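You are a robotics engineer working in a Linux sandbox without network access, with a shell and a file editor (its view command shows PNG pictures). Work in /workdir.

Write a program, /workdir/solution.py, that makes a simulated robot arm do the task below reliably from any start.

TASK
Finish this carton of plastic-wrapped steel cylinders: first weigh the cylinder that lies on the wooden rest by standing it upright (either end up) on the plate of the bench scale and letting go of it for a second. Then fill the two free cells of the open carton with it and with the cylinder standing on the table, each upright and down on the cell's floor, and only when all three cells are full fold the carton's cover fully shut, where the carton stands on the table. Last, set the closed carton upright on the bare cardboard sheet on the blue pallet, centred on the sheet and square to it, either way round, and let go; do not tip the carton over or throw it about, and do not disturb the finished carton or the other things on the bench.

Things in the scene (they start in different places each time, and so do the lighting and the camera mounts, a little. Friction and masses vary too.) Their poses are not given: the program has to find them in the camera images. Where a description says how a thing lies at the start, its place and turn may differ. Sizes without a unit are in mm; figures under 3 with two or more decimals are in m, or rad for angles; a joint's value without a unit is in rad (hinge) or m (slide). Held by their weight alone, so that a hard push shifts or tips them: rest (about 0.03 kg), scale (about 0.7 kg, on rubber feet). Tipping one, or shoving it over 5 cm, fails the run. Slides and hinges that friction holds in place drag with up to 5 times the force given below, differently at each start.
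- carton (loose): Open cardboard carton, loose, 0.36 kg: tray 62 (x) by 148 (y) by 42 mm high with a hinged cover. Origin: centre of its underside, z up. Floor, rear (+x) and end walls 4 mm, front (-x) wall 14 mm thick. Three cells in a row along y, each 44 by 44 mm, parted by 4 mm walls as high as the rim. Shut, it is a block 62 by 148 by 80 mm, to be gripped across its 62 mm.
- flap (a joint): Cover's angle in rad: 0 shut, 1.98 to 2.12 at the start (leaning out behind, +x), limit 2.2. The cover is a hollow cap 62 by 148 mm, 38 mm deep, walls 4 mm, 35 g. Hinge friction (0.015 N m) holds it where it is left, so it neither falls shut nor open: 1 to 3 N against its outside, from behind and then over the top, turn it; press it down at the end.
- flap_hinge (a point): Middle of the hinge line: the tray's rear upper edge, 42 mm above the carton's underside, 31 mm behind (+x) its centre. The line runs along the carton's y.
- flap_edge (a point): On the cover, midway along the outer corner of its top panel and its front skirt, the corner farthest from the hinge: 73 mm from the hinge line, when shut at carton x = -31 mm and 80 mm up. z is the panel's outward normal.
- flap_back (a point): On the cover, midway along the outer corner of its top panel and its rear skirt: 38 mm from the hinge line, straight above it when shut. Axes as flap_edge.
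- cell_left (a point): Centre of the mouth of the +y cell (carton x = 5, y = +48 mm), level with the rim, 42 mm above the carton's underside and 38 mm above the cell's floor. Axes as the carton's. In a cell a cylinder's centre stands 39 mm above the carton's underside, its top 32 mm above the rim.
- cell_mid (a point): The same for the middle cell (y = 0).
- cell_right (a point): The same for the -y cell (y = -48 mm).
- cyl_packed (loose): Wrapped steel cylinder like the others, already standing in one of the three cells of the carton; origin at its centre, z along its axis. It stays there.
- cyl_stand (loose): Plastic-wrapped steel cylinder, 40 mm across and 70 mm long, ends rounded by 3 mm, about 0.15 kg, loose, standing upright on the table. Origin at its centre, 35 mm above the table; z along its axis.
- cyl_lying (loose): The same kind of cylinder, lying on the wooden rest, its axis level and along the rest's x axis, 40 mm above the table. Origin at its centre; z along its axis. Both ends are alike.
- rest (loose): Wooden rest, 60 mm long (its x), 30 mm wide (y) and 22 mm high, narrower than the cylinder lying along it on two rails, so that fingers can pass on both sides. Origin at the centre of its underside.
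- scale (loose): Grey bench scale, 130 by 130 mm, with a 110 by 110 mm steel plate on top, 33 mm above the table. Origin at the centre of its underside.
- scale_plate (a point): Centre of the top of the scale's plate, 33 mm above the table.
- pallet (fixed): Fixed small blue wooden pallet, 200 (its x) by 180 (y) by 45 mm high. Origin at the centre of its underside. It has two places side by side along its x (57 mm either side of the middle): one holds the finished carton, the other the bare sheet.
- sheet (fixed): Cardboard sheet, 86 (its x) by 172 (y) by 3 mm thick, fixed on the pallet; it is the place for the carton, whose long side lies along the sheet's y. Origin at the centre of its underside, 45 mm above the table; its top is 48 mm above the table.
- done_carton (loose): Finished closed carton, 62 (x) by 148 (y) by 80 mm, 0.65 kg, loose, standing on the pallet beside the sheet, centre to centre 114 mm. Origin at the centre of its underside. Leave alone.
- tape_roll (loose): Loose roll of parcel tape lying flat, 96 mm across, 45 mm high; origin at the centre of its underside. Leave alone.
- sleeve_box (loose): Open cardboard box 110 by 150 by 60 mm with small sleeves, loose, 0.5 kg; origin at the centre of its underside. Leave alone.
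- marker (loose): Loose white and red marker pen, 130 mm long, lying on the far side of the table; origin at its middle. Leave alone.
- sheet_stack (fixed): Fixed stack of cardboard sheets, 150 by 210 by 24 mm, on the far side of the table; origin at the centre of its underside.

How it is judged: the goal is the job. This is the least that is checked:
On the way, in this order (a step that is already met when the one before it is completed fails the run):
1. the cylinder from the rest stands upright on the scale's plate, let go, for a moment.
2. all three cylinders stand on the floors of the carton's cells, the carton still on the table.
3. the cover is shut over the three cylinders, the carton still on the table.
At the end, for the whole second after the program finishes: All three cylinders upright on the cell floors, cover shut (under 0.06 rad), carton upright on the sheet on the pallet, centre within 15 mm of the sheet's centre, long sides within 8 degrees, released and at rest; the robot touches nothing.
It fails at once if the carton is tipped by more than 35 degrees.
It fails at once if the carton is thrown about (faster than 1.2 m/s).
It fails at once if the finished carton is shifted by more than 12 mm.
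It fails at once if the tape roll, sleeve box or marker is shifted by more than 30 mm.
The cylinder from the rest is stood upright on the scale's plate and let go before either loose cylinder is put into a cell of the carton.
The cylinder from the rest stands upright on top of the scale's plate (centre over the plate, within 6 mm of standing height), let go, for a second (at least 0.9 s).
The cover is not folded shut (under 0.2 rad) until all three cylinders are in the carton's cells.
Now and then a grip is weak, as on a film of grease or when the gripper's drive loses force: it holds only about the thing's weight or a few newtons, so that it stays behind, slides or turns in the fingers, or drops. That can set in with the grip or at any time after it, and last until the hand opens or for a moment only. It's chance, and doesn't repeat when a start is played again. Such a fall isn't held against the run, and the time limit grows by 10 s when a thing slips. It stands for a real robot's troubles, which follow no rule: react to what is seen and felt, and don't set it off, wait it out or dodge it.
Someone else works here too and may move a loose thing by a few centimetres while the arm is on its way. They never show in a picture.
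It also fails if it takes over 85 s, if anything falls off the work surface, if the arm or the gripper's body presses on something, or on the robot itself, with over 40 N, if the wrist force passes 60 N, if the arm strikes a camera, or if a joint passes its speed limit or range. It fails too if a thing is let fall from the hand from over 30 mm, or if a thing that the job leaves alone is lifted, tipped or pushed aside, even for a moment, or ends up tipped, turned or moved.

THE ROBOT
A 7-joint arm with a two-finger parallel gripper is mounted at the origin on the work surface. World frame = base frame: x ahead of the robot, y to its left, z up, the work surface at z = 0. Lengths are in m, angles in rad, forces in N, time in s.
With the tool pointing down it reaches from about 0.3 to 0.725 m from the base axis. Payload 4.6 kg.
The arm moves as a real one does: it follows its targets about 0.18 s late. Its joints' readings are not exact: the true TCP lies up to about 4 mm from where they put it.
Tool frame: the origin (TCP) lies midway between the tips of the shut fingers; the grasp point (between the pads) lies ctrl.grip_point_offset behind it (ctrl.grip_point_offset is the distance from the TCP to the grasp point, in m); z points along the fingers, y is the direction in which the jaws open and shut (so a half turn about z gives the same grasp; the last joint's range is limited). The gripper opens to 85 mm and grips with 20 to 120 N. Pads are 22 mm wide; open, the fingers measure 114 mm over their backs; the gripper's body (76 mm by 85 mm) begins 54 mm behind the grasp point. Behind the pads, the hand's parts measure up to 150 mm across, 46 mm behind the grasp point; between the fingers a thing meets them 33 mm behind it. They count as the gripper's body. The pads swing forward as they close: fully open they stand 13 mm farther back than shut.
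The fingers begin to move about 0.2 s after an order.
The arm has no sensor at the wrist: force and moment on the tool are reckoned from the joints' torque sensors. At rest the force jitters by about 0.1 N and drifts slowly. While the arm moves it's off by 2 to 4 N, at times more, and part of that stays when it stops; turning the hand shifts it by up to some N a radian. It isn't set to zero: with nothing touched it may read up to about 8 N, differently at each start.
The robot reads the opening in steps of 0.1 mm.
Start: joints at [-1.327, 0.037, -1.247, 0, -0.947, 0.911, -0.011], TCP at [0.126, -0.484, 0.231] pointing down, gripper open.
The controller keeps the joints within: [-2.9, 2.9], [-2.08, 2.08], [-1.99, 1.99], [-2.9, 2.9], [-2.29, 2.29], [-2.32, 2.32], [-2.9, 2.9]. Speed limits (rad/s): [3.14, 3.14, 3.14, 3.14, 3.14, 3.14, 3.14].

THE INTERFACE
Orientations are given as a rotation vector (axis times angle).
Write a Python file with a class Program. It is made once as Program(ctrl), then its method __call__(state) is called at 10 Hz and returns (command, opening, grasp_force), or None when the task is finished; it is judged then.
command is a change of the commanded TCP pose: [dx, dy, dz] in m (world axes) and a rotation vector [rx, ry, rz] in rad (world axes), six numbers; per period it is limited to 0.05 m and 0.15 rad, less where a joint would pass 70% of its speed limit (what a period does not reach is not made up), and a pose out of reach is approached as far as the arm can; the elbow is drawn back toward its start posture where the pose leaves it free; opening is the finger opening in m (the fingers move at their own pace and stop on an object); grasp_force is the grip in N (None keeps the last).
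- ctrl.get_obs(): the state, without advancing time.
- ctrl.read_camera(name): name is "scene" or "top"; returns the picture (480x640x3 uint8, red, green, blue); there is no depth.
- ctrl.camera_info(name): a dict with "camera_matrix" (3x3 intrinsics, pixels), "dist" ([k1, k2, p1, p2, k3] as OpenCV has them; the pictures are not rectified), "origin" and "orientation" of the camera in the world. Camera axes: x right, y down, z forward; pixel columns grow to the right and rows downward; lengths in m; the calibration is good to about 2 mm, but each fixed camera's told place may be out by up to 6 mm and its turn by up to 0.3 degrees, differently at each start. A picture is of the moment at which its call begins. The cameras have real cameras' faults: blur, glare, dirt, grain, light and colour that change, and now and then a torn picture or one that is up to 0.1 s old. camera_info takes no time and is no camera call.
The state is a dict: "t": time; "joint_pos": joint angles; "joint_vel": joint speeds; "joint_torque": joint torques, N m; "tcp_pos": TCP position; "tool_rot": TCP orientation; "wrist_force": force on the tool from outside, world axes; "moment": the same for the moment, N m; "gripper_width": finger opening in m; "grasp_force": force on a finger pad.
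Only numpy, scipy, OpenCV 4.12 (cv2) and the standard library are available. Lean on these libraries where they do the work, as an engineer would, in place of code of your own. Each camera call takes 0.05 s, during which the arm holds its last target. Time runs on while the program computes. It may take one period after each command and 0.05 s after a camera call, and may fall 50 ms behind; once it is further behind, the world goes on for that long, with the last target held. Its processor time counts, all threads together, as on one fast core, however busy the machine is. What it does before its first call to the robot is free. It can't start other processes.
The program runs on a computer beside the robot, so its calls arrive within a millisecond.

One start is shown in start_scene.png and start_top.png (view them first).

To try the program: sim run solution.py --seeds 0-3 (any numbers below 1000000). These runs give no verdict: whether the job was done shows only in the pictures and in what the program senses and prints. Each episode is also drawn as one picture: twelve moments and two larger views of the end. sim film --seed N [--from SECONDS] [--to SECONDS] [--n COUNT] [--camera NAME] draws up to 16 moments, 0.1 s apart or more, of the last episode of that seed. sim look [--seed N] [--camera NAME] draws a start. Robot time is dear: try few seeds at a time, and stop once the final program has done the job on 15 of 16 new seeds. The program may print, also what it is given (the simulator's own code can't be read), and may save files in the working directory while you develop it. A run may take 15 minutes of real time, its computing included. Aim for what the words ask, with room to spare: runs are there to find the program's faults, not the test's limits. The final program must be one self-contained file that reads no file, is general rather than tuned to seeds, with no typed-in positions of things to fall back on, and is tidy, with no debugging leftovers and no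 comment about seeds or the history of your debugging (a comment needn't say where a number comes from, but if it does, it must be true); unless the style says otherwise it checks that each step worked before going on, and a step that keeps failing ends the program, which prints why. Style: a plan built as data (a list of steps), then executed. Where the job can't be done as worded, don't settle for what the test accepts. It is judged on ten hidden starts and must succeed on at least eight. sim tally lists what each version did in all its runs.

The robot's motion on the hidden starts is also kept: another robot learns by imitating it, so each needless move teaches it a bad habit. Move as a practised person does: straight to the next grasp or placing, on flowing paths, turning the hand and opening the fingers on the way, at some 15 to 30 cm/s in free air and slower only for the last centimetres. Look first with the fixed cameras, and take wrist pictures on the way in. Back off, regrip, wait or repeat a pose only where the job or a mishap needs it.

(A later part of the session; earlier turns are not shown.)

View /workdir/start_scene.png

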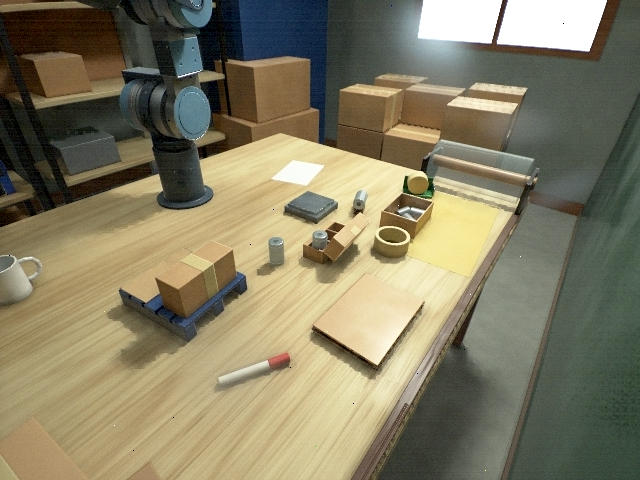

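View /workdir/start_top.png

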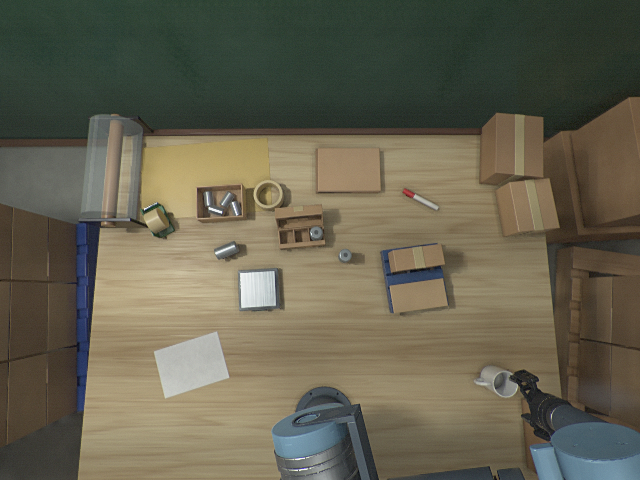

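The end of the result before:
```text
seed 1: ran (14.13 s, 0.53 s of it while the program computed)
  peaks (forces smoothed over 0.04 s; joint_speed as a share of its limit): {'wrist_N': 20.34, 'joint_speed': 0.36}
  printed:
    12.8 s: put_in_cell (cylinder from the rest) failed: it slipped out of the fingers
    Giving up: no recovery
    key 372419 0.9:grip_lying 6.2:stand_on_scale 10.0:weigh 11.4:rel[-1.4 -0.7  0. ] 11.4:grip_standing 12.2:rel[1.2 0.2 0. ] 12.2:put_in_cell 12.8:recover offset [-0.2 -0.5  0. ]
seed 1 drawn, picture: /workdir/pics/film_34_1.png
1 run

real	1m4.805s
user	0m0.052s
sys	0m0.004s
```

```bash
cd /workdir; python3 show.py 372419 s 4.5 14; python3 show.py 372419 v 0 14
```

View /workdir/pics/t.png

View /workdir/pics/film_34_1.png

```text
4.53 grip_lyin [429.  217.5 135.8  22.9  36.9] [ -2.9  29.9 -30.1] [-0.4  0.   1.3] [3.3 1.4] 78.1 0
4.63 grip_lyin [427.5 233.  124.7  23.1  37.5] [ -1.4  14.5 -28.2] [-0.1  0.2  1.6] [3.1 1.5] 78.1 0
4.78 grip_lyin [426.3 243.1 111.1  23.1  37.8] [ -0.2   4.4 -26.3] [0.  0.3 1.5] [2.8 1.5] 78.1 0
4.88 grip_lyin [426.3 245.5 103.3  23.   37.9] [ -0.1   1.9 -27.5] [-0.3  0.   2.9] [1.7 1.3] 78.1 0
5.03 grip_lyin [426.4 247.   90.3  23.   37.8] [ -0.2   0.4 -26.3] [-0.3  0.7  3.1] [1.1 1.3] 78.1 0
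5.13 grip_lyin [426.3 247.3  82.1  23.1  37.9] [ -0.2   0.1 -27. ] [0.4 0.7 2.8] [1.5 1.5] 78.1 0
5.23 grip_lyin [426.2 247.6  72.3  23.1  37.9] [ -0.1  -0.2 -22.1] [-0.4  2.1  2.3] [1.4 1.4] 78.1 0
5.33 grip_lyin [426.1 247.5  62.8  23.1  37.9] [  0.1  -0.1 -13.3] [-0.7  0.8  1.8] [2.  1.5] 78.1 0
5.43 grip_lyin [426.  247.4  55.9  23.1  37.9] [ 0.1  0.1 -6.4] [-1.  -0.3  1.7] [2.4 1.3] 78.1 0
5.53 grip_lyin [426.1 247.3  52.3  23.1  37.9] [ 0.1  0.2 -2.8] [0.4 1.4 2. ] [1.9 1.6] 78.1 0
5.63 grip_lyin [426.2 247.3  50.8  23.1  37.9] [-0.   0.1 -1.3] [-1.2  0.5  2.4] [1.8 1. ] 78.1 0
5.73 grip_lyin [426.3 247.4  50.2  23.1  37.8] [-0.1  0.  -0.7] [-1.   0.7  2.8] [1.3 1.1] 78.1 0
5.83 grip_lyin [426.4 247.6  49.8  23.1  37.8] [-0.2 -0.1 -0.3] [-0.6  0.2  2.4] [1.9 1.2] 78.1 0
5.93 grip_lyin [426.2 247.3  49.5  23.1  37.8] [-0.1  0.1 -0.1] [-1.   1.   2.4] [1.5 1.2] 65.3 0
6.03 grip_lyin [426.  247.   49.4  23.1  37.9] [0.1 0.5 0.1] [-1.1  0.6  2.4] [1.8 1.1] 50.6 0
6.13 grip_lyin [426.1 246.9  49.6  23.   37.9] [ 0.1  0.5 -0.1] [-2.7  0.6  8.3] [-5.7  1.3] 37.9 59
6.23 stand_on_ [426.1 246.8  49.7  23.   37.9] [0.1 0.6 3.4] [-3.1  0.9  4.8] [-1.4  2.2] 37.9 60
6.33 stand_on_ [426.1 246.9  49.8  23.   37.9] [ 0.   0.5 13.7] [-2.2  1.1  0.9] [2.5 1.8] 37.8 60
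6.43 stand_on_ [426.3 247.1  51.4  23.   37.8] [-0.1  0.3 28.9] [-0.3  1.7 -2.4] [5.9 2.3] 37.8 60
6.53 stand_on_ [426.1 247.1  58.3  23.   37.8] [ 0.4  0.6 35.2] [ 0.2  1.2 -3.4] [6.5 2.7] 37.8 60
6.63 stand_on_ [425.9 247.4  70.2  23.   37.8] [ 4.2  2.9 33.3] [ 0.6  1.2 -2.8] [6.2 2.8] 37.8 60
6.73 stand_on_ [426.7 247.9  83.6  23.1  37.7] [11.4  8.1 28.5] [-0.7  0.2 -2.5] [6.4 2.6] 37.8 60
6.83 stand_on_ [429.6 249.6  95.6  23.1  37.2] [19.3 14.2 23. ] [-1.4  0.8 -2.5] [5.8 2.3] 37.8 60
6.98 stand_on_ [435.7 254.2 107.8  22.8  35. ] [27.5 19.9 16.2] [-1.3 -0.4 -2. ] [5.3 2.5] 37.8 60
7.08 stand_on_ [443.1 258.7 113.6  22.5  32.2] [30.  22.5 13. ] [-2.  -0.4 -1.9] [5.3 2.1] 37.8 60
7.18 stand_on_ [452.9 266.1 118.1  22.   27.2] [29.5 21.7 10.4] [-1.6 -0.3 -2. ] [4.8 1.5] 37.8 60
7.28 stand_on_ [462.6 274.1 121.4  21.5  21.6] [28.5 20.2  8.6] [-2.  -1.2 -1.7] [3.7 1.2] 37.8 60
7.38 stand_on_ [472.3 281.  124.   21.1  15.8] [27.4 19.4  7.1] [-1.6 -1.8 -2.3] [3.4 1. ] 37.8 60
7.53 stand_on_ [484.1 290.6 127.   20.4   8.1] [26.6 17.8  5.3] [-1.1 -1.  -3.1] [2.7 0.8] 37.8 60
7.63 stand_on_ [492.6 294.6 128.7  20.1   3.4] [26.7 19.9  4.3] [ 0.4 -2.4 -1.5] [0.1 0. ] 37.8 60
7.73 stand_on_ [500.6 301.9 129.2  19.7  -2.9] [27.4 18.9  4.2] [-0.4 -2.2 -2.3] [-0.3 -0.1] 37.8 60
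7.83 stand_on_ [508.9 309.7 130.   19.2  -9.2] [28.  17.5  3.7] [-1.  -2.2 -3.1] [-0.8 -0.1] 37.8 60
7.98 stand_on_ [521.5 318.8 131.9  18.5 -17.2] [27.7 17.2  1.4] [-0.6 -2.3 -2.1] [-3.1 -0.7] 37.8 60
8.08 stand_on_ [529.7 322.8 132.   18.1 -22. ] [29.8 20.7  0.4] [-1.  -3.6 -3.1] [-4.2 -0.7] 37.8 60
8.18 stand_on_ [538.8 331.  131.7  17.7 -28.1] [32.4 20.9 -1.6] [-1.2 -3.5 -3.6] [-5.4 -0.9] 37.8 60
8.28 stand_on_ [549.2 339.8 131.8  17.2 -34.4] [33.4 20.4 -6. ] [-1.  -3.2 -3. ] [-6.5 -1.2] 37.8 60
8.43 stand_on_ [564.7 350.  130.9  16.4 -41.8] [ 28.2  17.5 -14.9] [-0.4 -2.8 -5.3] [-6.3 -1.9] 37.8 60
8.53 stand_on_ [574.6 355.5 128.1  16.1 -45.5] [ 20.8  13.9 -21.7] [-2.  -3.3 -4. ] [-7.9 -0.8] 37.8 60
8.63 stand_on_ [584.6 362.3 122.5  15.7 -48.8] [ 11.    7.1 -21.7] [-0.3 -2.8 -3.7] [-8.4 -2. ] 37.8 60
8.73 stand_on_ [590.9 366.5 114.7  15.5 -50.8] [  4.6   2.9 -14.8] [ 0.9 -2.2 -4.2] [-8.5 -3. ] 37.8 60
8.83 stand_on_ [593.7 368.  107.4  15.4 -51.5] [  1.8   1.5 -11.1] [-0.5 -2.6 -3.9] [-9.2 -2. ] 37.8 60
8.93 stand_on_ [594.7 368.5 103.   15.4 -51.8] [  0.9   1.  -15.7] [ 0.1 -2.4 -4.8] [-8.4 -2.6] 37.8 60
9.03 stand_on_ [594.9 368.9  99.3  15.5 -52. ] [  0.7   0.5 -16.7] [ 0.3 -2.  -3.4] [-8.1 -2.4] 37.8 60
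9.13 stand_on_ [595.8 369.1  93.7  15.4 -52. ] [ -0.2   0.4 -13.3] [ 0.5 -2.5 -2.8] [-9.1 -2.7] 37.8 60
9.23 stand_on_ [596.  369.   88.   15.4 -52. ] [-0.5  0.5 -9.8] [ 0.8 -1.6 -4.2] [-8.1 -3.2] 37.8 60
9.33 stand_on_ [595.9 369.   83.8  15.4 -52.1] [-0.3  0.5 -7.8] [ 0.4 -1.6 -3.4] [-8.4 -2.7] 37.8 60
9.43 stand_on_ [595.9 369.   80.8  15.4 -52.1] [-0.3  0.5 -7. ] [ 0.6 -2.7 -3.7] [-9.1 -2.8] 37.8 60
9.53 stand_on_ [595.9 368.9  78.3  15.4 -52.1] [-0.3  0.5 -6.7] [ 0.  -1.5 -3.3] [-8.2 -2.3] 37.8 60
9.63 stand_on_ [595.8 369.1  76.3  15.4 -52.1] [0. 0. 0.] [-0.7 -5.6 19.3] [19.7  5.5] 37.8 62
9.73 stand_on_ [595.8 369.8  76.3  15.4 -52.3] [-0.  -0.7  0. ] [-0.4 -4.8 18.8] [19.3  5.3] 37.8 62
9.83 stand_on_ [595.9 369.8  76.4  15.4 -52.3] [-0.1 -0.8 -0.1] [-2.  -3.4 10.3] [9.3 4.4] 37.8 61
9.93 stand_on_ [595.9 369.8  76.4  15.4 -52.3] [-0.1 -0.7 -0.1] [-0.8 -2.5  6.2] [5.3 1.3] 37.8 61
10.03 weigh [595.8 369.4  75.9  15.4 -52.2] [-0.1 -0.2  0.8] [ 0.4 -2.3 -2.3] [-6.3 -2. ] 51.1 0
10.13 weigh [595.6 369.1  75.8  15.3 -52.1] [0.1 0.6 1.9] [ 1.  -2.4 -2.1] [-6.6 -2.5] 65.7 0
10.23 weigh [596.3 369.1  76.8  15.2 -51.5] [-0.8  1.4  2.7] [ 0.3 -2.4 -3.8] [-5.6 -2.1] 79.3 0
10.33 weigh [595.9 369.5  77.8  15.1 -50. ] [-0.8  2.   4.3] [ 0.5 -2.2 -4.2] [-5.3 -2.2] 85.0 0
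10.43 weigh [594.9 370.3  78.7  14.9 -47.1] [-0.1  2.4  6.3] [ 1.  -2.  -3.6] [-4.9 -2.5] 85.0 0
10.53 weigh [594.2 371.4  80.1  14.6 -42.7] [0.4 2.5 7.8] [ 0.1 -2.2 -4.5] [-3.8 -1.5] 85.0 0
10.63 weigh [592.5 372.3  80.9  14.1 -37.2] [1.7 2.9 9.9] [ 0.3 -2.4 -3. ] [-4.1 -1.6] 85.0 0
10.73 weigh [591.6 373.1  82.7  13.6 -31.2] [ 2.3  3.3 11. ] [ 1.  -2.7 -3.3] [-3.  -1.9] 85.0 0
10.83 weigh [591.7 374.1  85.1  13.  -25. ] [ 1.9  3.5 11.2] [ 0.7 -2.1 -3.2] [-1.9 -1.4] 85.0 0
10.93 weigh [591.7 374.8  88.3  12.4 -18.7] [ 1.8  3.5 10. ] [ 0.4 -2.6 -2.8] [-1.2 -0.9] 85.0 0
11.03 weigh [592.2 375.6  91.7  11.8 -12.7] [1.1 3.4 7.8] [-0.1 -1.6 -2.5] [ 0.1 -0.7] 85.0 0
11.13 weigh [592.8 376.3  94.8  11.3  -7.7] [0.4 2.8 5.2] [-0.5 -2.3 -2.9] [ 0.9 -0.3] 85.0 0
11.23 weigh [593.3 377.2  97.4  10.8  -4. ] [-0.   1.9  2.6] [-0.7 -2.3 -2.3] [ 0.9 -0. ] 85.0 0
11.33 weigh [593.4 378.   99.1  10.5  -1.7] [-0.2  1.1  0.9] [ 0.1 -1.5 -1.3] [ 0.6 -0.2] 85.0 0
11.43 grip_stan [591.9 378.   99.9  10.3  -0.7] [-0.   0.5  0.1] [-0.3 -2.6 -2.2] [ 1.1 -0.1] 85.0 0
11.58 grip_stan [591.7 378.3 100.2  10.2  -0.2] [ 0.1  0.2 -0.2] [ 0.9 -2.2 -2. ] [ 1.2 -0.4] 85.0 0
11.68 grip_stan [591.9 378.1 100.2  10.2  -0.1] [-0.   0.3 -0.2] [ 0.1 -2.8 -2.3] [ 1.2 -0.1] 85.0 0
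11.78 grip_stan [591.9 378.1 100.2  10.1  -0. ] [-0.1  0.4 -0.2] [-0.  -2.6 -2.6] [ 1.5 -0.2] 72.8 0
11.88 grip_stan [591.9 378.1 100.2  10.2   0. ] [-0.1  0.3 -0.2] [ 0.1 -2.8 -2.5] [ 1.3 -0.2] 58.6 0
11.98 grip_stan [591.9 378.2 100.3  10.2   0. ] [-0.1  0.2 -0.3] [ 0.1 -3.  -2.2] [ 1.1 -0.2] 43.5 0
12.08 grip_stan [592.2 378.4 100.8  10.2   0. ] [-0.4  0.  -0.8] [-0.2 -3.3 -0.1] [0.  0.5] 37.9 60
12.18 put_in_ce [593.5 378.7 100.8  10.2   0. ] [-0.4  0.   2.8] [-0.1 -3.2 -1.5] [0.1 0.1] 37.9 60
12.38 put_in_ce [593.3 378.6 100.6  10.2   0. ] [-0.2  0.1 17.4] [ 0.2 -2.7 -1.8] [ 0.7 -0.5] 39.3 11
12.48 put_in_ce [592.5 378.1 101.8  10.2   0.1] [-0.  -2.  26.9] [-0.1 -1.3 -2.8] [ 0.6 -0.3] 39.3 10
12.58 put_in_ce [592.8 378.3 110.1  10.2   0.1] [ -2.7 -12.9  29. ] [ 0.3 -0.6 -2.9] [ 1.5 -0. ] 39.3 7
12.68 put_in_ce [592.5 377.1 121.   10.2   0. ] [ -6.8 -31.3  27.6] [ 0.4 -0.9 -1. ] [ 1.9 -0.6] 35.9 0
12.83 recover [590.8 368.1 135.6  10.2   0. ] [ -5.1 -22.2  12.9] [ 2.1 -0.4 -1.6] [ 1.6 -0.6] 12.0 0
3.63 scene Cylinder 3 [428.7 240.8  40.  113.6  90. ] [-0.4  0.1  0.   0.5  0. ] 1.22 seen 1.00
3.63 scene Cylinder 3 [429.  240.7  40.  113.1  90. ] [0. 0. 0. 0. 0.] 1.22 seen 1.00
3.63 scene Cylinder 3 [428.7 240.8  40.  113.6  90. ] [-0.4  0.1  0.   0.5  0. ] 1.22 seen 1.00
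4.08 scene Cylinder 3 [428.8 240.4  40.  113.6  90. ] [-0.2 -0.3  0.   0.5  0. ] 1.20 seen 1.00
4.08 scene Cylinder 3 [429.  240.7  40.  113.1  90. ] [0. 0. 0. 0. 0.] 1.19 seen 1.00
4.08 scene Cylinder 3 [428.8 240.4  40.  113.6  90. ] [-0.2 -0.3  0.   0.5  0. ] 1.20 seen 1.00
4.63 scene Cylinder 3 [428.8 240.7  40.  113.4  90. ] [-0.2  0.   0.   0.3  0. ] 1.21 seen 1.00
4.63 scene Cylinder 3 [429.  240.7  40.  113.1  90. ] [0. 0. 0. 0. 0.] 1.20 seen 1.00
4.63 scene Cylinder 3 [428.8 240.7  40.  113.4  90. ] [-0.2  0.   0.   0.3  0. ] 1.21 seen 1.00
4.88 scene Cylinder 3 [428.7 240.9  40.  113.3  90. ] [-0.4  0.3  0.   0.2  0. ] 1.24 seen 1.00
4.88 scene Cylinder 3 [429.  240.7  40.  113.1  90. ] [0. 0. 0. 0. 0.] 1.24 seen 1.00
4.88 scene Cylinder 3 [428.7 240.9  40.  113.3  90. ] [-0.4  0.3  0.   0.2  0. ] 1.24 seen 1.00
6.83 scene Scale 3 [593.5 377.4   0.   90.6   0. ] [ 0.5 -1.4  0.   1.   0. ] 1.20 seen 1.00
7.38 scene Scale 3 [593.5 378.8   0.   90.4   0. ] [0.5 0.  0.  0.8 0. ] 1.26 seen 1.00
7.83 scene Scale 3 [593.4 378.9   0.   90.3   0. ] [0.4 0.1 0.  0.6 0. ] 1.26 seen 1.00
8.28 scene Scale 3 [593.4 378.4   0.   89.9   0. ] [ 0.4 -0.4  0.   0.3  0. ] 1.22 seen 1.00
11.43 scene Cylinder 2 [591.2 378.1  68.    0.    0. ] [-2. -1.  0.  0.  0.] 1.02 seen 1.00
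12.18 scene Cylinder 1 [593.5 378.5  68.  100.2   0. ] [1.2 0.2 0.  0.  0. ] 0.78 seen 0.87
12.18 scene Carton 3 [528.7  24.9   0.    9.8 115.2] [ 1.1 -0.3  0.  -0.3  0. ] 0.98 seen 1.00
12.68 scene Carton 3 [528.7  24.9   0.    9.8 115.2] [ 1.1 -0.3  0.  -0.3  0. ] 0.98 seen 1.00
```

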